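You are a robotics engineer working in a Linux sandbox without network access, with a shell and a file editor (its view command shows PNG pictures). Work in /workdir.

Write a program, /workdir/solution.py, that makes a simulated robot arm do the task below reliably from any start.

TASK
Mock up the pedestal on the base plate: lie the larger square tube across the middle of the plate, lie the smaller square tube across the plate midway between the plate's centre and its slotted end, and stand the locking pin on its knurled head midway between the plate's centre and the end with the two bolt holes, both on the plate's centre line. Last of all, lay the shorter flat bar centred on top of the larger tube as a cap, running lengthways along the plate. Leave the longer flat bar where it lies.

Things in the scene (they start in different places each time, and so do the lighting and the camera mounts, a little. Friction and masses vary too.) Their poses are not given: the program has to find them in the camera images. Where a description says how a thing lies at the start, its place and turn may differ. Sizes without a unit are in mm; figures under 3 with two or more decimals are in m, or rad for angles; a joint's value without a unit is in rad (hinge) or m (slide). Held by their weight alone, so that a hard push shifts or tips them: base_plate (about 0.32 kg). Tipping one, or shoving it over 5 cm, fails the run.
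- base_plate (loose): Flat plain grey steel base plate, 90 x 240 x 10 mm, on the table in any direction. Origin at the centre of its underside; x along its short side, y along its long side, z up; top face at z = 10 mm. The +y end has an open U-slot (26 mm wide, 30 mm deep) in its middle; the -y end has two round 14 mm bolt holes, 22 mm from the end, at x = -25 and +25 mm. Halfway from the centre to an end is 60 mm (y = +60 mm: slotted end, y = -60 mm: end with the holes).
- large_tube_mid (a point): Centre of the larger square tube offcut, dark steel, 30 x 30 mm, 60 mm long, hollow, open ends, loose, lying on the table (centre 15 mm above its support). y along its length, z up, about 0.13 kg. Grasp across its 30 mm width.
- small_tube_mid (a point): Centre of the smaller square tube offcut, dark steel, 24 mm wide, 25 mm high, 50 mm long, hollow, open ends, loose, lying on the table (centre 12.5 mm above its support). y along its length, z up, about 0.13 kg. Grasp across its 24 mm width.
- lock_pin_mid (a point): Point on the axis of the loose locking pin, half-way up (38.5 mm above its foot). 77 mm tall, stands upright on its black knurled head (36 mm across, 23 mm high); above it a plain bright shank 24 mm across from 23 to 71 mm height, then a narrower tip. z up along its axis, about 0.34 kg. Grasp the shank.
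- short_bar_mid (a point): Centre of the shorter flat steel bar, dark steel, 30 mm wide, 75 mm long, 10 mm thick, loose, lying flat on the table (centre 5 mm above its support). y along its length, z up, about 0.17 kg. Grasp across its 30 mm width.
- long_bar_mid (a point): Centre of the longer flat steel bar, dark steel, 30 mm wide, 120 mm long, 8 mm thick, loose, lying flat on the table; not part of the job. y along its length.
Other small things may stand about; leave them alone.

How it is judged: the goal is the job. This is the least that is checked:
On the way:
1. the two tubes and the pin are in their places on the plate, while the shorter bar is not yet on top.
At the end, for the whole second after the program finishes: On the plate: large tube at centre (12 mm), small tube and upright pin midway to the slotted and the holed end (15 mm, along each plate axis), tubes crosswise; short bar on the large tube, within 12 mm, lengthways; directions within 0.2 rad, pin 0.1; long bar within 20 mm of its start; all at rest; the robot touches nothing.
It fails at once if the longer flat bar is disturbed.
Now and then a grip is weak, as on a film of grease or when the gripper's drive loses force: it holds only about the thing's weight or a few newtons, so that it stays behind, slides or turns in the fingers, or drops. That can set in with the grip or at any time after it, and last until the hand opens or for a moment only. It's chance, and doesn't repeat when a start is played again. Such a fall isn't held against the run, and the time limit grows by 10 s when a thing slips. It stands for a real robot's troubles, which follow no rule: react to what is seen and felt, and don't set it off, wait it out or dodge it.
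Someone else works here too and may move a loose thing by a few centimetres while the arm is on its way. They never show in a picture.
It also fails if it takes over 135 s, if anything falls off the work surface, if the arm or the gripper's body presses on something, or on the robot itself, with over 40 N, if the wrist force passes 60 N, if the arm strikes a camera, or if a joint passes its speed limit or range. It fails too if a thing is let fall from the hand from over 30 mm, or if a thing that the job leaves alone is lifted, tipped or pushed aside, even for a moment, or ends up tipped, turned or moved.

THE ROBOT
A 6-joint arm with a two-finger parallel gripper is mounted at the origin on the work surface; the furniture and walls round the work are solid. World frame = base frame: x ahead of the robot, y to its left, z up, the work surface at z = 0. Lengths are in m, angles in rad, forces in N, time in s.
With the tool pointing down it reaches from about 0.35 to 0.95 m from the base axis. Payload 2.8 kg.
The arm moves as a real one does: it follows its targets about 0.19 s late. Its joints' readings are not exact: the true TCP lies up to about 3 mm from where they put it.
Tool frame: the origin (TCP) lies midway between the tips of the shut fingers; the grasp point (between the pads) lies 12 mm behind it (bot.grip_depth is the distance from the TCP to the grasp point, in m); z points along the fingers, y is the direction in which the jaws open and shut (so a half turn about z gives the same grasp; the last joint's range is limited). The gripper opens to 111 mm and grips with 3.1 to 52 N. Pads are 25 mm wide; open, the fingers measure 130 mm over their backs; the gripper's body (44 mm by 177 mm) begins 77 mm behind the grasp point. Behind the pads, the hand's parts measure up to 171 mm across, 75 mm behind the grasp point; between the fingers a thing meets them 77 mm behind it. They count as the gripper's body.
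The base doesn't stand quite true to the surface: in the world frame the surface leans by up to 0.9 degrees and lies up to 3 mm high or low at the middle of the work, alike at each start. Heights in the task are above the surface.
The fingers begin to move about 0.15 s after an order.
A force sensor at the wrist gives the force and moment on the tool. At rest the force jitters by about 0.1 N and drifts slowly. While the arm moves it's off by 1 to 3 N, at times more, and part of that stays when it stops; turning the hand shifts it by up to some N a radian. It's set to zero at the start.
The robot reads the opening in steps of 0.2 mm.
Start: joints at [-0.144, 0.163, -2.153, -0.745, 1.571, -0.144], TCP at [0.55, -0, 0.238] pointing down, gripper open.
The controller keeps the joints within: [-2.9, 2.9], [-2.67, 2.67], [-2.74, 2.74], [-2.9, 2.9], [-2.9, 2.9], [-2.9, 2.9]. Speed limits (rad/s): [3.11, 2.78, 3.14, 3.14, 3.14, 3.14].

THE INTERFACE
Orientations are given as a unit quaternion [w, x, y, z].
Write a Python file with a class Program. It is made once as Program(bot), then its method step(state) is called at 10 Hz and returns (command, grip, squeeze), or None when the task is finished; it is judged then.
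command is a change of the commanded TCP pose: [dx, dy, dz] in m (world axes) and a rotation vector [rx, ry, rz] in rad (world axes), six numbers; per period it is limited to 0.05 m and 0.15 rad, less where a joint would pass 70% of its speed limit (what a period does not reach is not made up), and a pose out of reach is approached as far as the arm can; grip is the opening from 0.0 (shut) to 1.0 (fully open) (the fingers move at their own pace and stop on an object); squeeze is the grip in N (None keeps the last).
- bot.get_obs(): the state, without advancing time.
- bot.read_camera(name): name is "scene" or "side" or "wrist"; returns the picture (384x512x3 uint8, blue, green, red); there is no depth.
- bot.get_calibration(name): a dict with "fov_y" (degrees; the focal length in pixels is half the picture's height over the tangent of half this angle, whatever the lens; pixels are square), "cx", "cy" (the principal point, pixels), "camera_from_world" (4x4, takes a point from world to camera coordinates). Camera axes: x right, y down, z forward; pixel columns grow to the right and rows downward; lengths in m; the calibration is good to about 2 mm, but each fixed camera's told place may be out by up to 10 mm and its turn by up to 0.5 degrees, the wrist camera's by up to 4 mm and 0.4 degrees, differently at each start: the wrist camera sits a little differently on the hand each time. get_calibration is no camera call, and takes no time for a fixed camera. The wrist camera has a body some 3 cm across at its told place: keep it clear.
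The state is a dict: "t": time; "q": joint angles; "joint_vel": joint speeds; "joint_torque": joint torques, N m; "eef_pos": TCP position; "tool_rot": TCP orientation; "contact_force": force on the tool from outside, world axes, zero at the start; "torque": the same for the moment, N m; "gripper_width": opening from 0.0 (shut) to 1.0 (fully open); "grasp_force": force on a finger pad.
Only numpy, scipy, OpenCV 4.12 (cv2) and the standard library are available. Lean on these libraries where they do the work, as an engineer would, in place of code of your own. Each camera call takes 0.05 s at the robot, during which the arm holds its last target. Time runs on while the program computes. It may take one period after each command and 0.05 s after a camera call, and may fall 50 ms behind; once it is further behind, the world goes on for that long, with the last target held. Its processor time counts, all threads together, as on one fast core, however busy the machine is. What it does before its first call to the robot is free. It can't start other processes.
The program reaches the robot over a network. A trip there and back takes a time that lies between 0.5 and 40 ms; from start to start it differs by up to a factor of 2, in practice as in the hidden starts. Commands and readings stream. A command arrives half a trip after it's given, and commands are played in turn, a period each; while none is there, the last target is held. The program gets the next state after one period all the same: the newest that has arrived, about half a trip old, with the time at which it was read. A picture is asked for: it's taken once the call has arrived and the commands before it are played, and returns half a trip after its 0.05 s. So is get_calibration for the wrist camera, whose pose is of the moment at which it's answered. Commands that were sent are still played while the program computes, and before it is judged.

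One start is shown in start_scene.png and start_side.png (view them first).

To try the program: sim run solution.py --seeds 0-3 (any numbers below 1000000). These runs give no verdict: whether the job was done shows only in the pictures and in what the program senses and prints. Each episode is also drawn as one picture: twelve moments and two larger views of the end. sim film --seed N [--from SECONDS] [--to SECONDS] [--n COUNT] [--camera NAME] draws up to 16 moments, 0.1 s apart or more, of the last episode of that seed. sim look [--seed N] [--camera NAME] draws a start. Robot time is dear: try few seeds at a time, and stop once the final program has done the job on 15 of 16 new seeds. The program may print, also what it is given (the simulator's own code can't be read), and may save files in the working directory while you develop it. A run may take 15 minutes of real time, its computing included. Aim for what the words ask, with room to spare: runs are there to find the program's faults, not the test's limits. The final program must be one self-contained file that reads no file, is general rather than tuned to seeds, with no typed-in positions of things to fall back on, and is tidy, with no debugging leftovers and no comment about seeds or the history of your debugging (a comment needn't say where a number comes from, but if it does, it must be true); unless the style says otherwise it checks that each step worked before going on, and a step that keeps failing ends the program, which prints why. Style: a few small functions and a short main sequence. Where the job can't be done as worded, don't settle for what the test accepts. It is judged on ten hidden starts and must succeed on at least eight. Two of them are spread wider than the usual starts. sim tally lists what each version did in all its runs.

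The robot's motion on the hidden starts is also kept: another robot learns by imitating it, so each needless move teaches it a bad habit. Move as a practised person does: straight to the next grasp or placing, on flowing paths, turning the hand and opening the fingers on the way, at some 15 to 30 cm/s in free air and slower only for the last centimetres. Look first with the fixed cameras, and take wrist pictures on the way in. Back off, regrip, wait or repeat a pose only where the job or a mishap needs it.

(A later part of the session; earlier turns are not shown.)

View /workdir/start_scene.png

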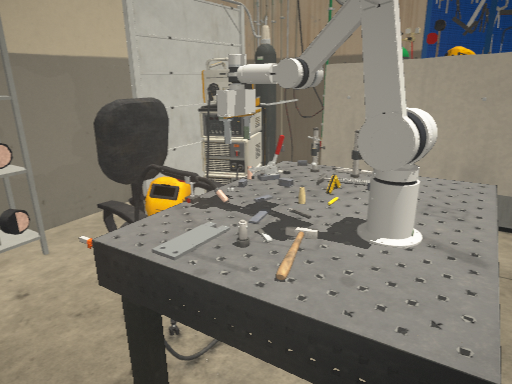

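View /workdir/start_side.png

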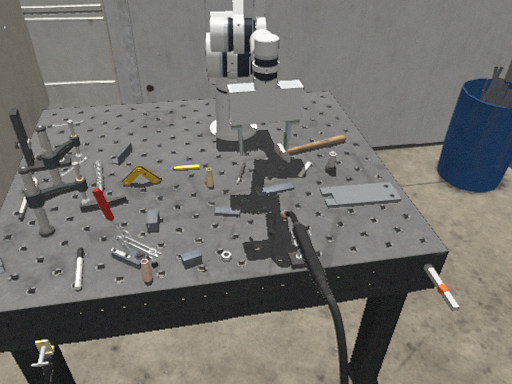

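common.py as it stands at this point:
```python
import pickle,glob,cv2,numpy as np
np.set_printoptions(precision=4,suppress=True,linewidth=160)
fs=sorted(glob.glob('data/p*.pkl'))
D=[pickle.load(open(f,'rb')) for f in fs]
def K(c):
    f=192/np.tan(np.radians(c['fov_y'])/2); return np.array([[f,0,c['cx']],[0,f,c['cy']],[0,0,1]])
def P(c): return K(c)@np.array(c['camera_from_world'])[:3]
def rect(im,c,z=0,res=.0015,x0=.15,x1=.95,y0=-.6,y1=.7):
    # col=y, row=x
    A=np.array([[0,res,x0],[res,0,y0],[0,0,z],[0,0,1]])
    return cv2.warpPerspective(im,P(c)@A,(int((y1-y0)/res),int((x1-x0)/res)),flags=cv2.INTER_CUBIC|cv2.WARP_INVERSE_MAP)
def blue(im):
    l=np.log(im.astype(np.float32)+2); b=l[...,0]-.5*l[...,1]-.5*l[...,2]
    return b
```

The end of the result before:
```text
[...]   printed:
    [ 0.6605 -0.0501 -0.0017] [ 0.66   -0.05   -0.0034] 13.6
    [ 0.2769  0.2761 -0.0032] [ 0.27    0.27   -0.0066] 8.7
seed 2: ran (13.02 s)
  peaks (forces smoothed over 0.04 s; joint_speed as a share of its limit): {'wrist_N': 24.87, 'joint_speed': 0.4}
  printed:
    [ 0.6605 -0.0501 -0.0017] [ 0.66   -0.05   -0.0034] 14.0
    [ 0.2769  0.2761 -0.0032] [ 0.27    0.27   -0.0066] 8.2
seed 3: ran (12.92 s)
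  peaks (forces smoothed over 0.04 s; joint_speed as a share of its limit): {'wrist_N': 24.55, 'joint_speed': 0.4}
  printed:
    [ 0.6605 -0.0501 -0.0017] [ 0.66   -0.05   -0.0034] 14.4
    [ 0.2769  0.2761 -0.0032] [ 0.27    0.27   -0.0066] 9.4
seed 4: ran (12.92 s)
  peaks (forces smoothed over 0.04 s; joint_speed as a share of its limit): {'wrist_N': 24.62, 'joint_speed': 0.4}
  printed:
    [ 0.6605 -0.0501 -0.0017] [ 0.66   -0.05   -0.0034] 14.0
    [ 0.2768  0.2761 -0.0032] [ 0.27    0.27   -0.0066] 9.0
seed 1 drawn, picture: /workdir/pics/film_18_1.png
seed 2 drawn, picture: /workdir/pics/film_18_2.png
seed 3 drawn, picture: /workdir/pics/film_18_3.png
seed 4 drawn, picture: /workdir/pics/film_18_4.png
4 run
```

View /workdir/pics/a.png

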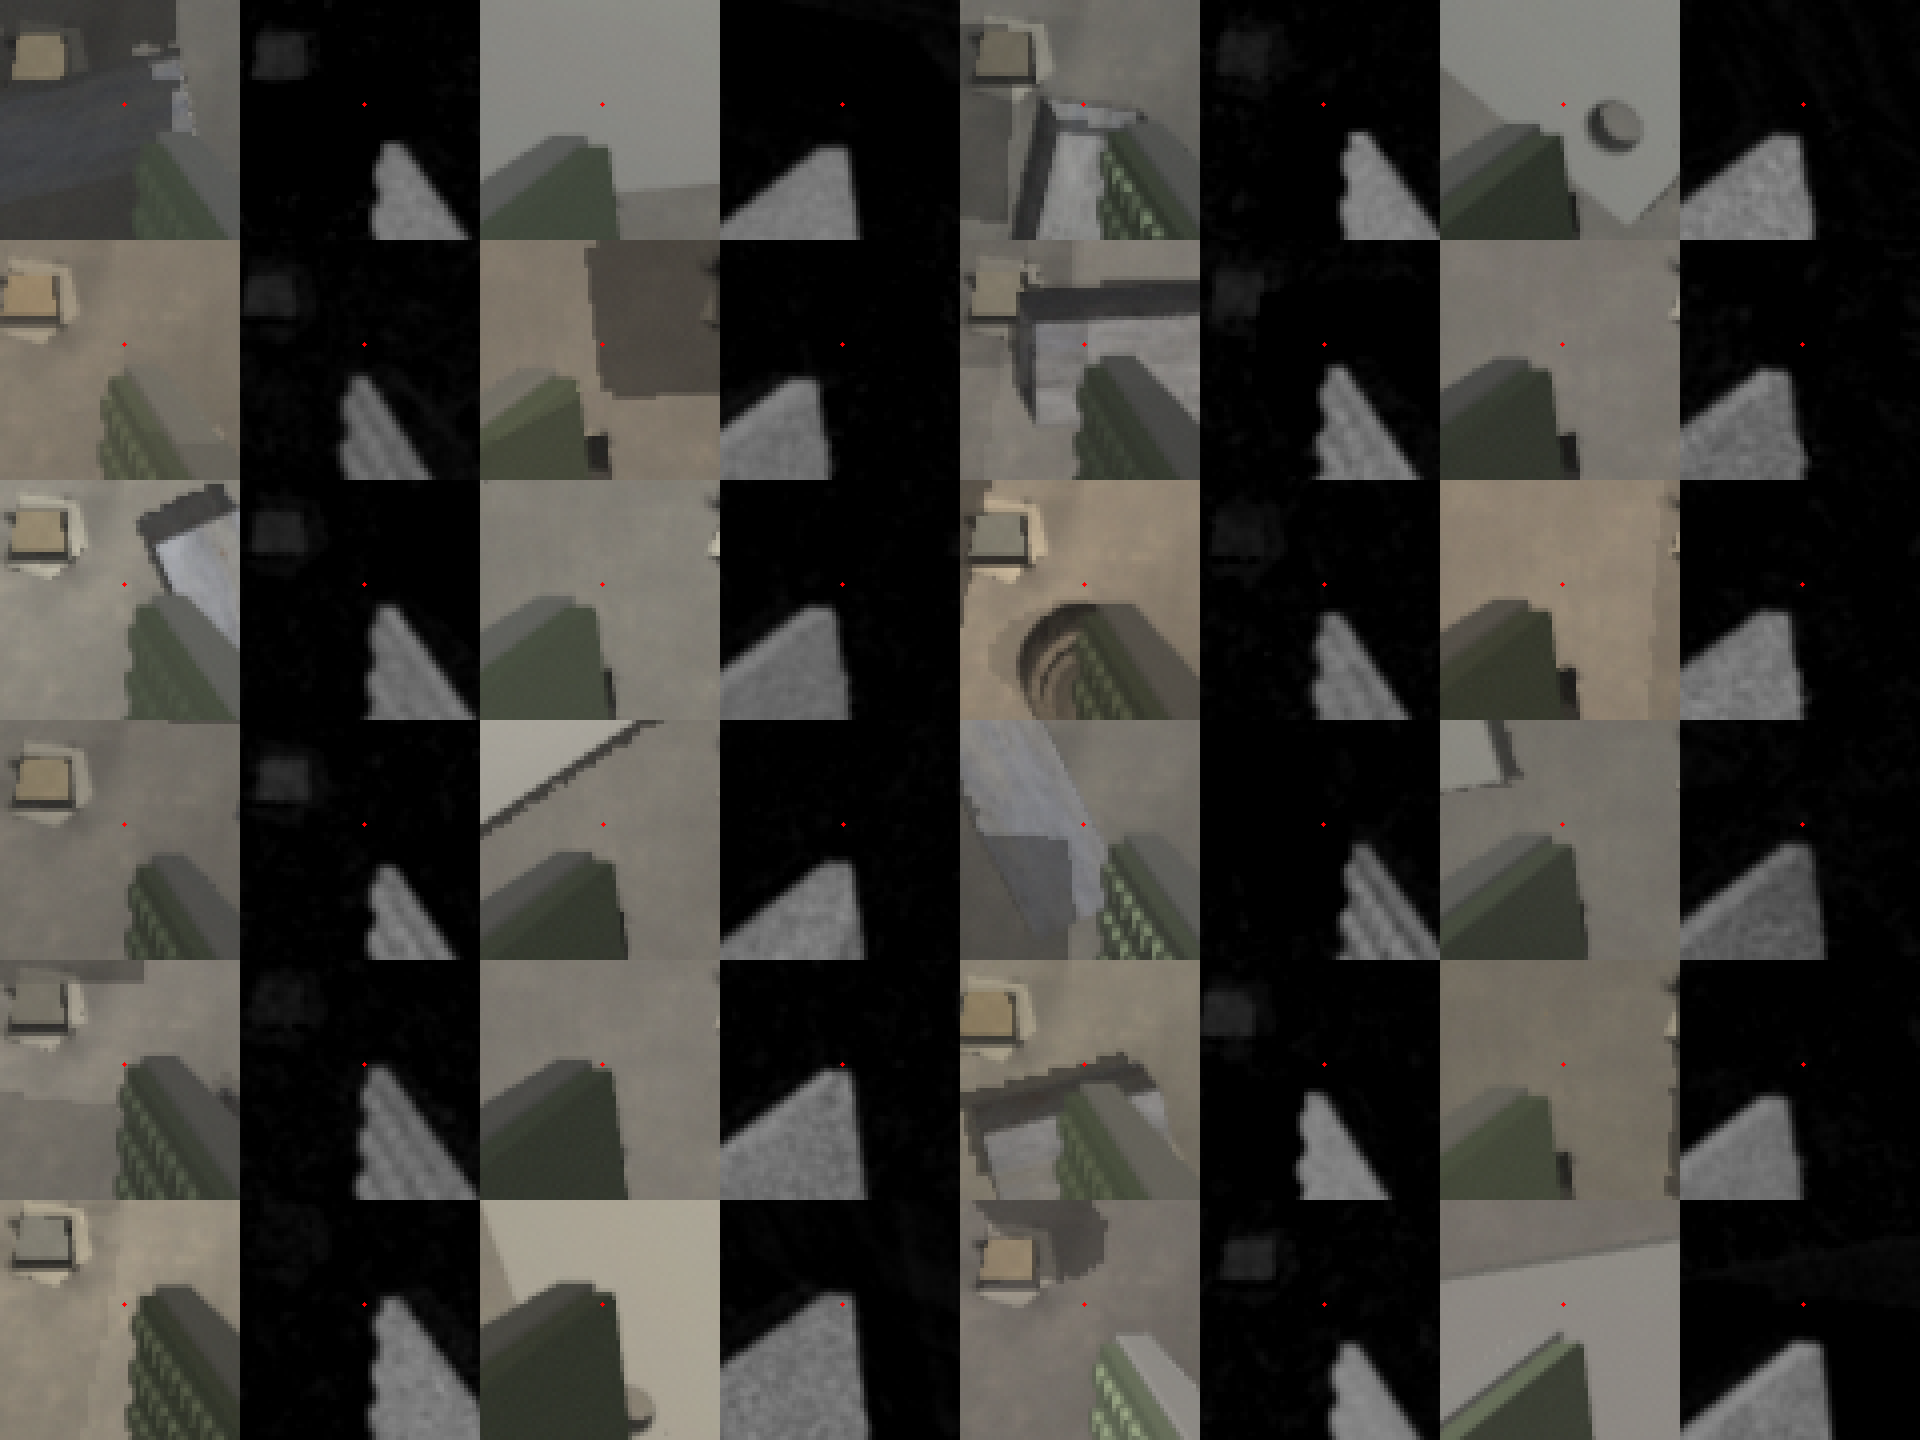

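```bash
cd /workdir; cat > v.py <<'E'
from common import *
from scipy.spatial.transform import Rotation as R
def T(s):
    M=np.eye(4); M[:3,:3]=R.from_quat(np.roll(s['tool_rot'],-1)).as_matrix(); M[:3,3]=s['eef_pos']; return M
o=[]
for d in D:
    im,c=d['wrist']; l=np.log(cv2.GaussianBlur(im.astype('f4'),(0,0),.8)+1)
    g=l[...,1]-(l[...,0]+l[...,2])/2; g-=np.median(g)
    Pm=P(c)@T(d['obs']); r=[]
    for s in (1,-1):
        p=Pm@[.0125,s*.0555,0,1]; p=p[:2]/p[2]
        u0,v0=int(p[0])-30,int(p[1])-25
        m=g[v0:v0+60,u0:u0+60]>.09
        vv,uu=np.nonzero(m); top=vv<=vv.min()+2
        q=np.array([uu[top].mean()+u0,vv.min()+v0,1])
        X=np.linalg.solve(Pm@np.array([[1,0,0],[0,1,0],[0,0,-.001],[0,0,1]]),q); r+=list(X[:2]/X[2]*1000)
    o.append(r)
o=np.array(o);print(o,o.mean(0),o.std(0))
A=np.array([(0.46,-0.2,-0.0016),(0.64,-0.12,-0.0013),(0.42,-0.02,-0.0018),(0.62,0.3,-0.0023),(0.33,0.38,-0.0033),(0.66,-0.05,-0.0015),(0.277,0.276,-0.0031)])
M=np.c_[A[:,:2],np.ones(7)]; k=np.linalg.lstsq(M,A[:,2])[0]; print(k*1000,(M@k-A[:,2])*1000)
L,I=pickle.load(open('log/probe2.pkl','rb'))
ims=[]
for tag,im,a,b,c,d in I[:4]:
    Pm=P(c)@T(d); w=b['gripper_width']*.111/2; im=im.copy()
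    for s in (1,-1):
        pts=np.array([[x,s*(w+y),z,1] for x in(-.0125,.0125) for y,z in ((0,0),(.007,0),(0,-.085),(.02,-.085))]); p=pts@Pm.T; p=p[:,:2]/p[:,2:]
        cv2.polylines(im,[cv2.convexHull(p.astype('i4'))],True,(0,0,255))
    p=Pm@[.022,0,-.08,1]; print(p/p[2])
    ims.append(im)
cv2.imwrite('pics/a.png',np.vstack([np.hstack(ims[:2]),np.hstack(ims[2:])]))
E
python3 v.py
```

View /workdir/pics/a.png

```text
[[  7.774   58.8726   7.2361 -57.1395]
 [  8.2641  55.407    8.235  -60.574 ]
 [  9.7455  58.4347   9.7088 -58.5359]
 [  7.2916  58.542    7.7452 -56.5164]
 [ 11.6881  57.2142  11.6581 -56.4614]
 [ 13.155   58.5323  13.6103 -55.9734]
 [  9.2556  59.7562   8.7251 -57.9371]
 [  9.7599  57.2287   9.2329 -59.346 ]
 [  8.7543  56.688    8.7231 -59.4145]
 [  9.2784  60.577    9.7283 -57.2668]
 [  8.7502  54.6877   8.2192 -59.6295]
 [  7.7768  58.6254   7.7349 -55.6708]] [  9.2911  57.8805   9.2131 -57.8721] [1.6158 1.6356 1.7439 1.5429]
[ 2.2402 -2.4485 -3.0209] [ 0.0992  0.0066 -0.2311 -0.0665  0.0879  0.08    0.0238]
[177.7072 286.8568   1.    ]
[177.5636 286.7904   1.    ]
[177.6533 286.9505   1.    ]
[177.5377 286.8942   1.    ]
```

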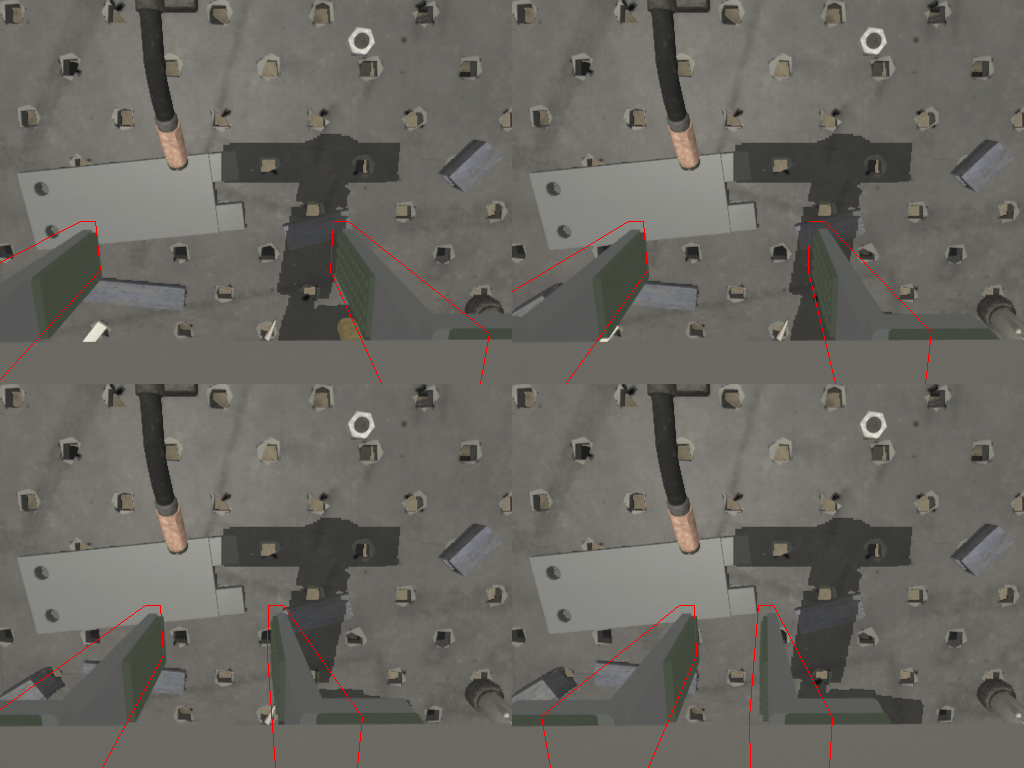

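```bash
cd /workdir; cat > vision.py <<'E'
"""Mock up the pedestal: two tubes and a pin on the base plate, then the short bar as a cap.

Parts are told from the table by their tint, which shadows hardly change, and are located by
matching their drawn outlines against a top view of each picture. The fixed cameras give the first
fix; wrist pictures taken on the way in refine it and show whether anything has moved.
"""
from dataclasses import dataclass, replace

import cv2
import numpy as np
from scipy.ndimage import maximum_filter
from scipy.optimize import least_squares, linear_sum_assignment
from scipy.spatial.transform import Rotation

cv2.setNumThreads(1)

# ---------------------------------------------------------------- the things

LARGE, SMALL, PIN, CAP, LONG, PLATE = (
    "large tube", "small tube", "pin", "short bar", "long bar", "plate")
STEEL = (LARGE, SMALL, CAP, LONG)
SIZE = {LARGE: (.030, .060, .030), SMALL: (.024, .050, .025), PIN: (.024, .024, .077),
        CAP: (.030, .075, .010), LONG: (.030, .120, .008), PLATE: (.090, .240, .010)}
PLATE_TOP = SIZE[PLATE][2]
FULL_OPENING = .111
WORK_AREA = np.array([[.18, -.52], [.76, .52]])     # corners of the searched part of the table
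PIN_SAG = .12                                       # slope of a pin that lies on head and tip


def table_z(xy):
    """Height of the table as the arm reads it, calibrated by touching it with the fingertips."""
    return .00224 * xy[0] - .00245 * xy[1] - .0030


def wrap(angle, period=2 * np.pi):
    return (angle + period / 2) % period - period / 2


def turn(yaw):
    return Rotation.from_rotvec([0, 0, yaw])


@dataclass
class Thing:
    """A thing at rest, its middle above xy, on a support `base` above the table."""
    name: str
    xy: np.ndarray
    yaw: float = 0.
    base: float = 0.
    tipped: bool = False        # a pin on its side, or a tube on its end
    score: float = 0.           # how well it matched what was seen of it, at most 1
    seen: float = 0.            # the share of it that was in sight

    @property
    def rot(self):
        tip = np.pi / 2 + PIN_SAG * (self.name == PIN)
        return turn(self.yaw) * Rotation.from_rotvec([tip * self.tipped, 0, 0])

    @property
    def middle(self):
        _, length, height = SIZE[self.name]
        lift = (.016 if self.name == PIN else length / 2) if self.tipped else height / 2
        return np.array([*self.xy, table_z(self.xy) + self.base + lift])

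    @property
    def symmetry(self):
        """The turn after which it looks the same; 0 if it is round."""
        if self.name == PIN:
            return 2 * np.pi * self.tipped
        return 2 * np.pi if self.name == PLATE else np.pi


def box(xs, ys, zs):
    return np.array([(x, y, z) for x in xs for y in ys for z in zs])


def cylinder(radius, zs, x=0., y=0.):
    return np.array([(x + radius * np.cos(a), y + radius * np.sin(a), z)
                     for a in np.arange(16) * np.pi / 8 for z in zs])


# A model is a list of convex solids about the thing's middle, each painted with a region label.
RIM, BODY, DARK, BRIGHT, GAP = 1, 2, 3, 4, 5
MODEL = {name: [(BODY, box(*np.outer(SIZE[name], (-.5, .5))))] for name in STEEL}
MODEL[PIN] = [(DARK, cylinder(.018, (-.0385, -.0155))), (BODY, cylinder(.012, (-.0155, .0325))),
              (BRIGHT, cylinder(.011, (.0325, .0385)))]
MODEL[PLATE] = [(GAP, box((-.013, .013), (.09, .12), (.005,))),
                (BODY, box((-.045, .045), (-.12, .09), (-.005, .005))),
                (BODY, box((-.045, -.013), (.09, .12), (-.005, .005))),
                (BODY, box((.013, .045), (.09, .12), (-.005, .005))),
                (DARK, cylinder(.007, (.005,), -.025, -.098)),
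                (DARK, cylinder(.007, (.005,), .025, -.098))]
# What each region should show: weights on the thing's own tint and on brightness.
LOOK = {name: {BODY: (.5, 0), RIM: (-.5, 0)} for name in STEEL}
LOOK[PIN] = {BODY: (.12, 0), DARK: (.08, -.25), BRIGHT: (0, .25), RIM: (-.2, 0)}
LOOK[PLATE] = {BODY: (.36, .08), RIM: (-.3, -.04), GAP: (-.06, 0), DARK: (0, -.04)}

# ---------------------------------------------------------------- seeing


def projection(calibration):
    focal = 192 / np.tan(np.radians(calibration["fov_y"]) / 2)
    lens = np.array([[focal, 0, calibration["cx"]], [0, focal, calibration["cy"]], [0, 0, 1]])
    return lens @ np.array(calibration["camera_from_world"])[:3]


def project(matrix, points):
    pixels = points @ matrix[:, :3].T + matrix[:, 3]
    return pixels[:, :2] / pixels[:, 2:]


def paint(image, points, value):
    hull = cv2.convexHull(np.round(points * 16).astype(np.int32))
    cv2.fillConvexPoly(image, hull, value, shift=4)


def log_colour(picture):
    return cv2.log(cv2.GaussianBlur(picture.astype(np.float32), (0, 0), .8) + 1)


def ramp(values, low, high):
    return np.clip((values - low) * (2 / (high - low)) - 1, -1, 1)


class View:
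    """A picture as brightness, blueness and greenness against the table, with its camera."""

    def __init__(self, picture, matrix, clear=None):
        self.matrix = matrix
        self.eye = -np.linalg.solve(matrix[:, :3], matrix[:, 3])
        self.clear = np.ones(picture.shape[:2], np.float32) if clear is None else clear
        mix = np.array([[1 / 3, 1 / 3, 1 / 3], [1, 0, -1], [0, 1, -1]])
        self.colour = cv2.transform(log_colour(picture), mix)
        colour, clear = self.top_view(WORK_AREA.mean(0), 0., .004, (130, 220))
        table = colour[clear > .99]
        table = table[table[:, 0] > np.percentile(table[:, 0], 70) - .5]
        table = table[table[:, 1] < np.percentile(table[:, 1], 25) + .025]
        self.colour -= np.median(table, axis=0)

    def top_view(self, centre, z, cell, shape):
        """Resample onto a level grid: rows run along x, columns along y."""
        corner = centre - cell * (np.array(shape) - 1) / 2
        grid = np.array([[0, cell, corner[0]], [cell, 0, corner[1]], [0, 0, z], [0, 0, 1]])
        flags = cv2.INTER_LINEAR | cv2.WARP_INVERSE_MAP
        return [cv2.warpPerspective(image, self.matrix @ grid, tuple(shape[::-1]), flags=flags)
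                for image in (self.colour, self.clear)]

    def evidence(self, name, centre, z, cell, shape):
        """Top view of (has this thing's tint, is bright), each from -1 to 1, and 0 if hidden."""
        colour, clear = self.top_view(centre, z, cell, shape)
        light, blue, green = cv2.split(colour)
        if name == PLATE:
            tint = ramp(blue + green + .05 * np.clip(light, -.4, .3), .015, .065)
            tint *= (blue < .085) & (blue > -.1)
        elif name == PIN:
            tint = np.minimum(ramp(-blue, .005, .035), ramp(blue, -.14, -.09))
        else:
            tint = ramp(blue, .045, .095)
        return cv2.merge([tint * clear, ramp(light, -.45, .45) * clear]), clear

    def outline(self, thing, z, cell):
        """The thing's solids as this camera sees them on the top view, in cells from its middle."""
        middle, rot = thing.middle, thing.rot.as_matrix()
        for label, solid in MODEL[thing.name]:
            rays = solid @ rot.T + middle - self.eye
            flat = self.eye[:2] + rays[:, :2] * (z - self.eye[2]) / rays[:, 2:]
            yield label, (flat - thing.xy)[:, ::-1] / cell

    def template(self, thing, z, cell):
        solids = list(self.outline(thing, z, cell))
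        rim = round((.012 if thing.name == PLATE else .006) / cell)
        half = np.abs(np.vstack([points for _, points in solids])).max(0).astype(int) + rim + 1
        labels = np.zeros(2 * half[::-1] + 1, np.uint8)
        for label, points in solids:
            paint(labels, points + half, label)
        grown = cv2.dilate(labels, cv2.getStructuringElement(cv2.MORPH_ELLIPSE, (2 * rim + 1,) * 2))
        labels[(grown > 0) & (labels == 0)] = RIM
        weights = np.zeros((GAP + 1, 2), np.float32)
        for label, look in LOOK[thing.name].items():
            weights[label] = np.array(look) / max(np.count_nonzero(labels == label), 1)
        return weights[labels]

    def match(self, guess, reach, yaws, cell):
        """The best pose within `reach` of the guess, at one of the given yaws."""
        z, steps = guess.middle[2], int(np.ceil(reach / cell))
        templates = [self.template(replace(guess, yaw=yaw), z, cell) for yaw in yaws]
        shape = np.max([t.shape[:2] for t in templates], axis=0) + 2 * steps
        evidence, clear = self.evidence(guess.name, guess.xy, z, cell, shape)
        away = np.hypot(*np.mgrid[-steps:steps + 1, -steps:steps + 1]) * cell
        best = (-np.inf,)
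        for yaw, template in zip(yaws, templates):
            r, c = (shape - template.shape[:2]) // 2 - steps
            scores = cv2.matchTemplate(evidence[r:shape[0] - r, c:shape[1] - c], template,
                                       cv2.TM_CCORR)
            at = np.unravel_index(np.argmax(scores - .3 * away), scores.shape)
            if scores[at] > best[0]:
                best = scores[at], yaw, template, np.array(at), (r + at[0], c + at[1])
        score, yaw, template, at, (r, c) = best
        weight = np.abs(template).sum(2)
        seen = (weight * clear[r:r + len(weight), c:c + weight.shape[1]]).sum() / weight.sum()
        return replace(guess, xy=guess.xy + (at - steps) * cell, yaw=yaw,
                       score=score / max(seen, .5), seen=seen)

    def locate(self, guess, reach, swing=np.pi):
        """Match coarsely, then finely, within `reach` and `swing` of the guess."""
        plate = guess.name == PLATE
        step, cell = (.13, .004) if plate else (.26, .002)
        count = round(min(swing, guess.symmetry / 2) / step)
        found = self.match(guess, reach, guess.yaw + step * np.arange(-count, count + 1), cell)
        if found.score < .2:
            return found
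        fine = np.arange(-2, 3) if guess.symmetry else np.zeros(1)
        for step in (step / 4, step / 12):
            found = self.match(found, 1.5 * cell, found.yaw + step * fine, cell / 2)
        return found

    def spots(self, name):
        """Places on the table that are worth a closer match for this thing."""
        cell = .004
        shape = np.round((WORK_AREA[1] - WORK_AREA[0]) / cell).astype(int) + 1
        evidence, clear = self.evidence(name, WORK_AREA.mean(0), .012, cell, shape)
        if name == PIN:
            return WORK_AREA[0] + cell * (9 + 18 * np.argwhere(clear[9::18, 9::18] > .5))
        tint = cv2.GaussianBlur(evidence[..., 0], (0, 0), (.035 if name == PLATE else .01) / cell)
        peaks = np.argwhere((tint == maximum_filter(tint, 13)) & (tint > .05))
        return WORK_AREA[0] + cell * peaks[np.argsort(-tint[tuple(peaks.T)])][:12]


def calibrate_wrist(picture, matrix):
    """Correct the wrist camera's place on the open hand from where it sees the green pads end."""
    tips = np.array([[.0093, .0579, -.001], [.0093, -.0579, -.001]])
    green = log_colour(picture) @ [-.5, 1, -.5]
    pads = green - np.median(green) > .09
    seen = []
    for u, v in project(matrix, tips).astype(int) - 25:
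        window = cv2.morphologyEx(pads[v:v + 50, u:u + 50].astype(np.uint8), cv2.MORPH_OPEN,
                                  np.ones((2, 2), np.uint8), anchor=(0, 0))
        _, labels = cv2.connectedComponents(pads[v:v + 50, u:u + 50].astype(np.uint8))
        rows, cols = np.nonzero(np.isin(labels, labels[-1][labels[-1] > 0]))
        if not len(rows):
            return matrix
        seen.append((u + cols[rows <= rows.min() + 2].mean(), v + rows.min()))
    shift = least_squares(lambda s: (project(matrix, tips + s) - seen).ravel(), np.zeros(3)).x
    if np.linalg.norm(shift) > .009:
        return matrix
    return np.c_[matrix[:, :3], matrix @ [*shift, 1]]


def past_the_hand(matrix, opening):
    """Mask of the wrist picture: 1 where the fingers and the gripper's body don't block it."""
    clear = np.ones((384, 512), np.float32)
    for side in (-1, 1):
        finger = np.array([(x, side * (opening / 2 + y), z) for x in (-.013, .012) for y, z in
                           ((-.001, .001), (.008, .001), (-.001, -.085), (.018, -.085))])
        paint(clear, project(matrix, finger), 0)
    clear[int(project(matrix, np.array([[.015, 0, -.078]]))[0, 1]):] = 0
    return clear
E
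cat > tv.py <<'E'
from common import D,cv2,np
from vision import *
import time,sys
def T(s):
    M=np.eye(4); M[:3,:3]=Rotation.from_quat(np.roll(s['tool_rot'],-1)).as_matrix(); M[:3,3]=s['eef_pos']; return M
def views(d):
    M=calibrate_wrist(d['wrist'][0],projection(d['wrist'][1])@T(d['obs']))
    return dict(side=View(d['side'][0],projection(d['side'][1])),scene=View(d['scene'][0],projection(d['scene'][1])),wrist=View(d['wrist'][0],M@np.linalg.inv(T(d['obs'])),past_the_hand(M,.111)))
if __name__=='__main__':
  for i,d in enumerate(D):
    print('---',i)
    for n,v in views(d).items():
        t=time.process_time()
        out=[]
        for s in v.spots(LARGE):
            r=[v.locate(Thing(k,s),.03) for k in STEEL]; b=max(r,key=lambda x:x.score)
            if b.score>.45: out.append(f"   {b.name:10} {b.xy.round(3)} {wrap(b.yaw,np.pi):.2f} seen {b.seen:.2f} {np.round([x.score for x in r],2)}")
        t1=time.process_time()
        r=sorted([v.match(Thing(PIN,s),.04,[0],.002) for s in v.spots(PIN)],key=lambda x:-x.score)[:4]
        out.append('   pin '+' '.join(f"{b.xy.round(3)} {b.score:.2f}" for b in r))
        t2=time.process_time()
        r=sorted([v.locate(Thing(PLATE,s),.06) for s in v.spots(PLATE)[:2]],key=lambda x:-x.score)
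        out.append('   plate '+' '.join(f"{b.xy.round(3)} {wrap(b.yaw):.2f} {b.score:.2f} seen {b.seen:.2f} flip {v.match(replace(b,yaw=b.yaw+np.pi),.006,[b.yaw+np.pi],.002).score:.2f}|" for b in r))
        print(n,f'{t1-t:.2f} {t2-t1:.2f} {time.process_time()-t2:.2f}'); print('\n'.join(out))
E
python3 tv.py
```

```text
--- 0
side 0.61 0.23 0.10
   long bar   [0.389 0.134] -0.11 seen 1.00 [0.36 0.44 0.62 0.75]
   short bar  [ 0.474 -0.082] 0.39 seen 1.00 [0.44 0.46 0.6  0.4 ]
   long bar   [0.389 0.134] -0.11 seen 1.00 [0.33 0.42 0.58 0.75]
   small tube [ 0.55  -0.242] 1.00 seen 1.00 [0.42 0.57 0.49 0.33]
   pin [ 0.374 -0.288] 0.58 [ 0.392 -0.286] 0.40 [0.604 0.104] 0.38 [ 0.334 -0.182] 0.38
   plate [0.506 0.124] -3.03 0.48 seen 1.00 flip 0.37|
scene 0.92 0.38 0.20
   long bar   [0.383 0.131] -0.09 seen 1.00 [0.34 0.41 0.61 0.72]
   long bar   [0.384 0.144] -0.11 seen 1.00 [0.34 0.38 0.59 0.63]
   pin [ 0.352 -0.262] 0.44 [ 0.34  -0.236] 0.40 [ 0.76  -0.084] 0.35 [ 0.76  -0.084] 0.31
   plate [0.498 0.124] -3.03 0.60 seen 1.00 flip 0.46| [ 0.612 -0.386] -2.96 0.26 seen 1.00 flip 0.19|
wrist 0.32 0.04 0.09
   short bar  [ 0.476 -0.088] 0.26 seen 0.85 [0.58 0.75 0.79 0.5 ]
   long bar   [0.396 0.128] -0.11 seen 0.84 [0.51 0.62 0.7  0.81]
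   small tube [ 0.552 -0.247] 0.87 seen 1.00 [0.46 0.67 0.49 0.31]
   pin [ 0.392 -0.288] 0.30 [0.56  0.024] 0.27 [0.642 0.092] 0.26 [0.526 0.002] 0.25
   plate [0.51  0.118] -3.04 0.69 seen 0.93 flip 0.49|
--- 1
side 0.73 0.24 0.12
   long bar   [0.383 0.109] 0.26 seen 1.00 [0.4  0.48 0.66 0.75]
   long bar   [0.383 0.109] 0.26 seen 1.00 [0.42 0.51 0.66 0.75]
   small tube [ 0.575 -0.217] 0.82 seen 1.00 [0.47 0.62 0.6  0.41]
   small tube [0.376 0.274] -1.15 seen 1.00 [0.46 0.62 0.48 0.3 ]
   small tube [ 0.654 -0.36 ] -1.41 seen 1.00 [0.32 0.46 0.34 0.27]
   pin [ 0.514 -0.294] 0.58 [0.27  0.116] 0.47 [ 0.512 -0.3  ] 0.44 [0.256 0.116] 0.40
   plate [0.632 0.332] 2.82 0.66 seen 1.00 flip 0.53|
scene 0.86 0.45 0.21
   large tube [ 0.494 -0.006] -0.98 seen 1.00 [0.62 0.57 0.48 0.36]
   short bar  [ 0.6   -0.351] 0.26 seen 1.00 [0.34 0.45 0.5  0.36]
   long bar   [0.373 0.13 ] 0.28 seen 1.00 [0.62 0.62 0.71 0.76]
   small tube [0.371 0.288] -0.93 seen 1.00 [0.38 0.52 0.43 0.28]
   short bar  [ 0.557 -0.194] 0.71 seen 1.00 [0.36 0.46 0.6  0.45]
   pin [ 0.488 -0.236] 0.39 [ 0.498 -0.254] 0.39 [0.492 0.164] 0.35 [0.266 0.046] 0.32
   plate [0.626 0.342] 2.82 0.64 seen 1.00 flip 0.50| [ 0.638 -0.396] -2.94 0.29 seen 1.00 flip 0.19|
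wrist 0.23 0.05 0.00
   long bar   [0.377 0.108] 0.28 seen 0.61 [0.75 0.73 0.79 0.89]
   short bar  [ 0.564 -0.224] 0.84 seen 1.00 [0.52 0.65 0.68 0.45]
   pin [ 0.506 -0.294] 0.45 [0.502 0.146] 0.26 [0.47  0.116] 0.25 [0.47  0.116] 0.25
   plate 
--- 2
side 0.92 0.20 0.10
   short bar  [ 0.448 -0.293] 0.58 seen 1.00 [0.41 0.49 0.56 0.38]
   long bar   [0.403 0.09 ] 0.32 seen 1.00 [0.39 0.44 0.6  0.71]
   long bar   [0.402 0.093] 0.32 seen 1.00 [0.38 0.45 0.58 0.71]
   small tube [ 0.491 -0.126] -1.28 seen 1.00 [0.45 0.61 0.52 0.35]
   short bar  [ 0.144 -0.408] 1.24 seen 1.00 [0.37 0.4  0.48 0.41]
   pin [ 0.592 -0.234] 0.56 [ 0.594 -0.234] 0.55 [ 0.608 -0.234] 0.35 [ 0.608 -0.234] 0.35
   plate [0.514 0.306] 0.51 0.64 seen 1.00 flip 0.51|
scene 0.99 0.47 0.11
   short bar  [ 0.626 -0.395] 0.28 seen 1.00 [0.34 0.44 0.5  0.35]
   long bar   [0.4   0.085] 0.37 seen 1.00 [0.61 0.6  0.68 0.8 ]
   short bar  [0.39  0.107] 0.37 seen 1.00 [0.62 0.6  0.68 0.64]
   small tube [0.394 0.276] 0.20 seen 1.00 [0.42 0.49 0.45 0.32]
   pin [ 0.592 -0.236] 0.44 [ 0.598 -0.248] 0.44 [ 0.608 -0.258] 0.42 [ 0.632 -0.3  ] 0.35
   plate [0.512 0.308] 0.52 0.66 seen 1.00 flip 0.55|
wrist 0.40 0.06 0.10
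   short bar  [ 0.441 -0.303] 0.48 seen 0.63 [0.57 0.67 0.79 0.71]
   long bar   [0.389 0.088] 0.35 seen 0.73 [0.52 0.64 0.72 0.85]
   small tube [ 0.483 -0.132] -1.17 seen 0.59 [0.58 0.71 0.65 0.49]
   pin [ 0.582 -0.238] 0.59 [ 0.582 -0.236] 0.57 [0.576 0.052] 0.36 [0.58 0.06] 0.33
   plate [0.516 0.278] -2.61 0.52 seen 0.46 flip 0.42|
--- 3
side 1.03 0.24 0.11
   long bar   [0.358 0.078] 0.24 seen 1.00 [0.34 0.41 0.59 0.69]
   short bar  [0.458 0.046] -0.13 seen 1.00 [0.39 0.44 0.57 0.38]
   long bar   [0.358 0.08 ] 0.22 seen 1.00 [0.33 0.43 0.55 0.69]
   short bar  [ 0.168 -0.406] 1.24 seen 1.00 [0.37 0.42 0.5  0.45]
   small tube [0.364 0.421] 1.06 seen 1.00 [0.42 0.61 0.51 0.36]
   pin [ 0.624 -0.186] 0.60 [ 0.616 -0.186] 0.47 [ 0.316 -0.524] 0.44 [ 0.32  -0.524] 0.43
   plate [0.54  0.228] -2.56 0.59 seen 1.00 flip 0.49|
scene 1.13 0.43 0.22
   short bar  [ 0.579 -0.328] 0.30 seen 1.00 [0.35 0.45 0.46 0.35]
   short bar  [0.42  0.077] 0.11 seen 1.00 [0.35 0.45 0.59 0.42]
   long bar   [0.318 0.111] 0.22 seen 1.00 [0.57 0.56 0.68 0.79]
   long bar   [0.315 0.124] 0.20 seen 1.00 [0.57 0.54 0.68 0.69]
   small tube [0.329 0.443] 1.10 seen 1.00 [0.48 0.64 0.61 0.43]
   small tube [ 0.492 -0.116] 1.28 seen 1.00 [0.42 0.47 0.41 0.31]
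   pin [ 0.572 -0.142] 0.58 [ 0.58  -0.156] 0.56 [ 0.536 -0.092] 0.53 [ 0.538 -0.092] 0.49
   plate [0.506 0.252] -2.57 0.64 seen 1.00 flip 0.49| [ 0.614 -0.368] -2.94 0.28 seen 1.00 flip 0.20|
wrist 0.13 0.07 0.13
   short bar  [0.438 0.041] 0.00 seen 1.00 [0.54 0.68 0.75 0.49]
   pin [ 0.598 -0.194] 0.65 [ 0.54  -0.282] 0.40 [ 0.608 -0.194] 0.33 [ 0.508 -0.268] 0.33
   plate [0.526 0.222] -2.58 0.71 seen 0.69 flip 0.57|
--- 4
side 1.59 0.25 0.13
   small tube [ 0.635 -0.402] -0.98 seen 1.00 [0.45 0.49 0.48 0.45]
   long bar   [0.372 0.057] 0.26 seen 1.00 [0.37 0.42 0.6  0.71]
   long bar   [0.372 0.058] 0.26 seen 1.00 [0.35 0.42 0.57 0.71]
   small tube [ 0.573 -0.288] 1.56 seen 1.00 [0.59 0.74 0.65 0.43]
   small tube [ 0.44  -0.139] 1.19 seen 1.00 [0.38 0.51 0.44 0.3 ]
   short bar  [ 0.623 -0.34 ] -0.63 seen 1.00 [0.32 0.37 0.46 0.37]
   long bar   [0.656 0.104] -1.56 seen 1.00 [0.43 0.45 0.43 0.46]
   small tube [0.766 0.098] 1.50 seen 1.00 [0.41 0.47 0.45 0.46]
   long bar   [0.733 0.105] 1.56 seen 1.00 [0.33 0.38 0.4  0.46]
   pin [0.418 0.25 ] 0.58 [0.4   0.256] 0.41 [ 0.388 -0.462] 0.32 [ 0.392 -0.462] 0.31
   plate [0.604 0.302] -2.63 0.67 seen 1.00 flip 0.55|
scene 1.38 0.47 0.24
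   small tube [ 0.615 -0.381] 0.02 seen 1.00 [0.41 0.52 0.5  0.35]
   long bar   [0.381 0.059] 0.28 seen 1.00 [0.59 0.58 0.67 0.79]
   short bar  [0.374 0.079] 0.26 seen 1.00 [0.59 0.55 0.66 0.63]
   short bar  [ 0.627 -0.405] 0.32 seen 1.00 [0.35 0.45 0.46 0.35]
   pin [0.422 0.26 ] 0.57 [0.416 0.268] 0.53 [ 0.76 -0.09] 0.40 [ 0.76  -0.092] 0.35
   plate [0.616 0.308] -2.62 0.59 seen 1.00 flip 0.45| [ 0.658 -0.434] -2.95 0.29 seen 1.00 flip 0.18|
wrist 0.27 0.06 0.11
   short bar  [ 0.563 -0.286] -1.54 seen 0.70 [0.56 0.69 0.74 0.53]
   short bar  [0.379 0.04 ] 0.26 seen 0.36 [0.53 0.61 0.64 0.5 ]
   pin [ 0.402 -0.018] 0.37 [ 0.404 -0.016] 0.35 [0.504 0.02 ] 0.30 [0.628 0.088] 0.22
   plate [0.61  0.306] -2.65 0.44 seen 0.30 flip 0.25|
--- 5
side 1.52 0.24 0.13
   short bar  [ 0.636 -0.381] -0.63 seen 1.00 [0.49 0.42 0.52 0.5 ]
   large tube [0.639 0.092] -1.47 seen 1.00 [0.57 0.46 0.43 0.47]
   small tube [0.76 0.1 ] -1.43 seen 1.00 [0.5  0.53 0.44 0.48]
   long bar   [0.386 0.05 ] 0.46 seen 1.00 [0.41 0.49 0.64 0.78]
   long bar   [0.386 0.05 ] 0.46 seen 1.00 [0.41 0.5  0.64 0.78]
   short bar  [0.336 0.407] 0.37 seen 1.00 [0.37 0.47 0.53 0.37]
   small tube [ 0.419 -0.247] -1.02 seen 1.00 [0.49 0.66 0.56 0.36]
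   short bar  [0.712 0.084] 0.00 seen 1.00 [0.43 0.39 0.47 0.36]
   short bar  [ 0.619 -0.336] -0.63 seen 1.00 [0.37 0.41 0.5  0.43]
   small tube [ 0.508 -0.256] 0.87 seen 1.00 [0.38 0.46 0.44 0.28]
   pin [ 0.536 -0.168] 0.55 [ 0.536 -0.168] 0.53 [ 0.536 -0.164] 0.48 [ 0.534 -0.164] 0.47
   plate [0.542 0.16 ] -1.33 0.58 seen 1.00 flip 0.44|
scene 1.61 0.44 0.11
   small tube [ 0.634 -0.39 ] -0.84 seen 1.00 [0.56 0.67 0.53 0.46]
   short bar  [0.356 0.406] 0.35 seen 1.00 [0.41 0.54 0.61 0.43]
   large tube [0.389 0.074] 0.48 seen 1.00 [0.78 0.75 0.76 0.75]
   large tube [0.789 0.31 ] -0.15 seen 1.00 [0.56 0.42 0.51 0.31]
   short bar  [ 0.461 -0.271] 0.48 seen 1.00 [0.35 0.5  0.55 0.42]
   short bar  [ 0.795 -0.16 ] 0.87 seen 1.00 [0.29 0.37 0.47 0.36]
   pin [0.176 0.256] 0.33 [0.176 0.184] 0.32 [0.584 0.074] 0.32 [0.582 0.056] 0.30
   plate [0.566 0.156] -1.35 0.63 seen 1.00 flip 0.53|
wrist 0.44 0.06 0.11
   short bar  [0.401 0.03 ] 0.48 seen 0.65 [0.8  0.78 0.87 0.86]
   small tube [ 0.422 -0.244] -0.87 seen 0.85 [0.57 0.68 0.61 0.62]
   small tube [ 0.502 -0.256] 0.61 seen 1.00 [0.36 0.46 0.37 0.23]
   pin [ 0.534 -0.164] 0.47 [ 0.532 -0.164] 0.44 [ 0.536 -0.17 ] 0.44 [0.406 0.096] 0.38
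   plate [0.55  0.158] -1.34 0.69 seen 0.90 flip 0.50|
--- 6
side 1.18 0.27 0.13
   long bar   [0.385 0.085] 0.17 seen 1.00 [0.37 0.47 0.65 0.76]
   long bar   [0.385 0.086] 0.17 seen 1.00 [0.35 0.44 0.59 0.76]
   small tube [0.493 0.045] 0.63 seen 1.00 [0.45 0.61 0.57 0.39]
   small tube [ 0.656 -0.189] -1.02 seen 1.00 [0.49 0.68 0.55 0.36]
   small tube [ 0.657 -0.347] -1.41 seen 1.00 [0.4  0.5  0.43 0.36]
   short bar  [ 0.152 -0.399] 1.19 seen 1.00 [0.36 0.43 0.48 0.43]
   pin [0.448 0.314] 0.62 [0.464 0.306] 0.46 [ 0.296 -0.522] 0.41 [0.616 0.116] 0.36
   plate [0.576 0.214] -0.79 0.66 seen 1.00 flip 0.54|
scene 0.94 0.43 0.29
   long bar   [0.386 0.084] 0.20 seen 1.00 [0.55 0.53 0.67 0.69]
   long bar   [0.389 0.071] 0.20 seen 1.00 [0.55 0.52 0.67 0.78]
   short bar  [0.493 0.027] 0.69 seen 1.00 [0.37 0.48 0.56 0.41]
   pin [0.448 0.304] 0.67 [0.464 0.29 ] 0.53 [0.468 0.276] 0.40 [0.47  0.276] 0.39
   plate [0.592 0.194] -0.75 0.56 seen 1.00 flip 0.52| [0.592 0.194] -0.75 0.56 seen 1.00 flip 0.52|
wrist 0.44 0.07 0.14
   short bar  [0.474 0.032] 0.78 seen 1.00 [0.73 0.78 0.79 0.51]
   small tube [ 0.647 -0.204] -0.95 seen 1.00 [0.48 0.71 0.51 0.32]
   long bar   [0.37  0.072] 0.17 seen 0.48 [0.67 0.74 0.81 0.85]
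   pin [0.392 0.022] 0.33 [0.652 0.09 ] 0.24 [ 0.468 -0.06 ] 0.18 [0.616 0.086] 0.18
   plate [0.544 0.18 ] 2.36 0.62 seen 0.81 flip 0.57|
--- 7
side 0.82 0.23 0.11
   short bar  [ 0.435 -0.263] 0.95 seen 1.00 [0.43 0.57 0.59 0.4 ]
   long bar   [0.411 0.068] 0.00 seen 1.00 [0.34 0.42 0.6  0.68]
   long bar   [0.411 0.07 ] 0.00 seen 1.00 [0.31 0.39 0.53 0.69]
   small tube [ 0.648 -0.357] -1.43 seen 1.00 [0.4  0.52 0.43 0.32]
   pin [ 0.502 -0.198] 0.56 [ 0.324 -0.022] 0.31 [ 0.324 -0.022] 0.31 [ 0.472 -0.198] 0.30
   plate [0.612 0.27 ] -1.71 0.64 seen 1.00 flip 0.51|
scene 0.69 0.52 0.12
   long bar   [0.396 0.096] 0.02 seen 1.00 [0.37 0.38 0.56 0.62]
   long bar   [0.397 0.084] 0.04 seen 1.00 [0.36 0.37 0.56 0.69]
   pin [ 0.48  -0.176] 0.38 [ 0.472 -0.164] 0.36 [ 0.472 -0.162] 0.36 [ 0.472 -0.162] 0.32
   plate [0.582 0.276] 1.37 0.51 seen 1.00 flip 0.47|
wrist 0.45 0.07 0.11
   short bar  [ 0.433 -0.267] 0.82 seen 1.00 [0.48 0.57 0.73 0.61]
   long bar   [0.412 0.066] 0.02 seen 1.00 [0.55 0.66 0.73 0.85]
   small tube [ 0.487 -0.115] 0.11 seen 0.74 [0.46 0.49 0.37 0.46]
   pin [ 0.498 -0.2  ] 0.62 [0.576 0.052] 0.29 [0.58 0.06] 0.28 [ 0.392 -0.014] 0.27
   plate [0.614 0.264] -1.72 0.45 seen 0.34 flip 0.41|
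--- 8
side 1.32 0.26 0.12
   short bar  [ 0.632 -0.389] -0.72 seen 1.00 [0.49 0.47 0.51 0.49]
   short bar  [ 0.404 -0.262] 0.09 seen 1.00 [0.32 0.41 0.47 0.32]
   long bar   [0.361 0.074] -0.63 seen 1.00 [0.34 0.39 0.56 0.67]
   long bar   [0.361 0.074] -0.63 seen 1.00 [0.31 0.34 0.53 0.67]
   long bar   [0.649 0.102] 1.56 seen 1.00 [0.45 0.47 0.49 0.52]
   long bar   [0.717 0.103] -1.56 seen 1.00 [0.43 0.47 0.48 0.51]
   small tube [ 0.396 -0.176] 1.39 seen 1.00 [0.39 0.52 0.45 0.3 ]
   pin [ 0.46  -0.114] 0.51 [ 0.464 -0.114] 0.50 [ 0.76  -0.484] 0.35 [ 0.37  -0.466] 0.31
   plate [0.564 0.308] 1.80 0.55 seen 1.00 flip 0.42|
scene 1.02 0.50 0.23
   small tube [ 0.637 -0.416] -1.04 seen 1.00 [0.45 0.58 0.5  0.38]
   long bar   [0.382 0.063] -0.61 seen 1.00 [0.3  0.35 0.63 0.79]
   small tube [0.346 0.351] -1.06 seen 1.00 [0.52 0.58 0.42 0.3 ]
   pin [ 0.48 -0.13] 0.51 [ 0.472 -0.116] 0.48 [ 0.458 -0.092] 0.39 [ 0.496 -0.156] 0.31
   plate [0.592 0.298] 1.81 0.54 seen 1.00 flip 0.47| [ 0.688 -0.492] -2.91 0.35 seen 1.00 flip 0.25|
wrist 0.38 0.05 0.00
   short bar  [ 0.408 -0.259] 0.00 seen 0.93 [0.6  0.66 0.77 0.75]
   short bar  [0.38  0.096] -0.65 seen 0.63 [0.73 0.71 0.86 0.77]
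   pin [ 0.392 -0.036] 0.33 [ 0.544 -0.086] 0.27 [ 0.544 -0.086] 0.26 [ 0.544 -0.084] 0.26
   plate 
--- 9
side 0.74 0.26 0.11
   small tube [ 0.498 -0.09 ] -1.04 seen 1.00 [0.41 0.54 0.53 0.36]
   long bar   [0.421 0.116] 0.56 seen 1.00 [0.38 0.48 0.57 0.64]
   long bar   [0.417 0.123] 0.56 seen 1.00 [0.35 0.45 0.54 0.64]
   small tube [ 0.382 -0.277] -1.08 seen 1.00 [0.37 0.49 0.45 0.3 ]
   small tube [ 0.658 -0.356] -1.39 seen 1.00 [0.37 0.46 0.38 0.29]
   pin [0.362 0.276] 0.58 [0.36  0.276] 0.58 [ 0.182 -0.02 ] 0.42 [ 0.182 -0.024] 0.42
   plate [0.602 0.25 ] 1.74 0.57 seen 1.00 flip 0.42|
scene 1.13 0.48 0.25
   small tube [ 0.366 -0.262] 0.89 seen 1.00 [0.41 0.49 0.41 0.29]
   short bar  [ 0.479 -0.074] -1.04 seen 1.00 [0.27 0.26 0.49 0.34]
   long bar   [0.412 0.128] 0.54 seen 1.00 [0.78 0.7  0.72 0.81]
   large tube [0.395 0.153] 0.56 seen 1.00 [0.78 0.71 0.71 0.64]
   pin [0.35 0.29] 0.55 [0.358 0.276] 0.47 [0.18  0.006] 0.28 [0.328 0.318] 0.27
   plate [0.594 0.25 ] 1.73 0.56 seen 1.00 flip 0.50| [ 0.564 -0.352] -1.82 0.31 seen 1.00 flip 0.25|
wrist 0.63 0.07 0.11
   long bar   [0.424 0.113] 0.54 seen 0.98 [0.61 0.72 0.72 0.81]
   short bar  [ 0.487 -0.09 ] -1.08 seen 0.84 [0.75 0.65 0.76 0.73]
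   long bar   [0.424 0.113] 0.54 seen 0.98 [0.56 0.68 0.69 0.81]
   small tube [ 0.38  -0.281] -0.72 seen 0.47 [0.48 0.67 0.52 0.36]
   pin [0.464 0.07 ] 0.28 [0.622 0.086] 0.23 [0.462 0.072] 0.21 [ 0.5   -0.296] 0.21
   plate [0.608 0.244] 1.74 0.71 seen 0.53 flip 0.57|
--- 10
side 0.47 0.23 0.13
   long bar   [0.366 0.118] -0.20 seen 1.00 [0.29 0.36 0.46 0.47]
   pin [ 0.478 -0.212] 0.55 [ 0.472 -0.212] 0.48 [ 0.384 -0.446] 0.34 [ 0.294 -0.524] 0.33
   plate [0.556 0.232] -2.20 0.50 seen 1.00 flip 0.40|
scene 1.09 0.49 0.24
   short bar  [0.374 0.129] -0.24 seen 1.00 [0.28 0.34 0.58 0.52]
   small tube [0.296 0.303] -1.00 seen 1.00 [0.46 0.53 0.41 0.28]
   short bar  [ 0.605 -0.379] 0.39 seen 1.00 [0.3  0.39 0.46 0.34]
   long bar   [0.371 0.109] -0.24 seen 1.00 [0.28 0.34 0.58 0.7 ]
   pin [ 0.468 -0.204] 0.46 [ 0.482 -0.228] 0.45 [ 0.476 -0.218] 0.45 [0.55 0.11] 0.40
   plate [0.564 0.216] -2.23 0.53 seen 1.00 flip 0.43| [ 0.642 -0.428] -2.91 0.28 seen 1.00 flip 0.20|
wrist 0.28 0.06 0.12
   long bar   [0.373 0.103] -0.22 seen 0.48 [0.68 0.58 0.83 0.85]
   small tube [ 0.467 -0.107] 0.32 seen 0.53 [0.58 0.72 0.43 0.39]
   pin [ 0.478 -0.224] 0.58 [ 0.476 -0.228] 0.45 [ 0.472 -0.23 ] 0.43 [ 0.472 -0.226] 0.42
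   plate [0.564 0.216] -2.21 0.69 seen 0.74 flip 0.59|
--- 11
side 0.86 0.26 0.12
   small tube [ 0.62 -0.27] -0.91 seen 1.00 [0.45 0.57 0.55 0.37]
   long bar   [0.361 0.052] 0.37 seen 1.00 [0.32 0.39 0.51 0.62]
   long bar   [0.36  0.056] 0.35 seen 1.00 [0.3  0.4  0.49 0.62]
   small tube [ 0.422 -0.32 ] 0.91 seen 1.00 [0.34 0.47 0.39 0.26]
   pin [ 0.56 -0.06] 0.56 [ 0.544 -0.058] 0.38 [0.256 0.492] 0.35 [0.254 0.492] 0.35
   plate [0.458 0.146] -2.96 0.65 seen 1.00 flip 0.54|
scene 1.06 0.41 0.20
   short bar  [ 0.609 -0.381] 0.28 seen 1.00 [0.37 0.48 0.52 0.35]
   long bar   [0.355 0.065] 0.35 seen 1.00 [0.67 0.64 0.7  0.83]
   short bar  [0.347 0.085] 0.35 seen 1.00 [0.67 0.63 0.69 0.67]
   small tube [0.353 0.411] -0.09 seen 1.00 [0.47 0.51 0.42 0.29]
   short bar  [ 0.434 -0.344] 0.54 seen 1.00 [0.33 0.42 0.45 0.39]
   pin [ 0.542 -0.036] 0.59 [ 0.532 -0.02 ] 0.57 [ 0.544 -0.036] 0.54 [ 0.536 -0.02 ] 0.47
   plate [0.456 0.154] -2.96 0.64 seen 1.00 flip 0.49| [ 0.628 -0.354] -3.04 0.30 seen 1.00 flip 0.23|
wrist 0.38 0.06 0.11
   short bar  [ 0.604 -0.272] -1.02 seen 0.81 [0.6  0.66 0.75 0.66]
   small tube [0.371 0.027] 0.32 seen 0.38 [0.56 0.66 0.65 0.49]
   small tube [ 0.414 -0.317] 0.78 seen 0.48 [0.47 0.58 0.51 0.37]
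   pin [ 0.552 -0.056] 0.62 [ 0.544 -0.058] 0.31 [0.662 0.09 ] 0.25 [0.474 0.036] 0.20
   plate [0.458 0.144] -2.97 0.71 seen 0.75 flip 0.57|
```

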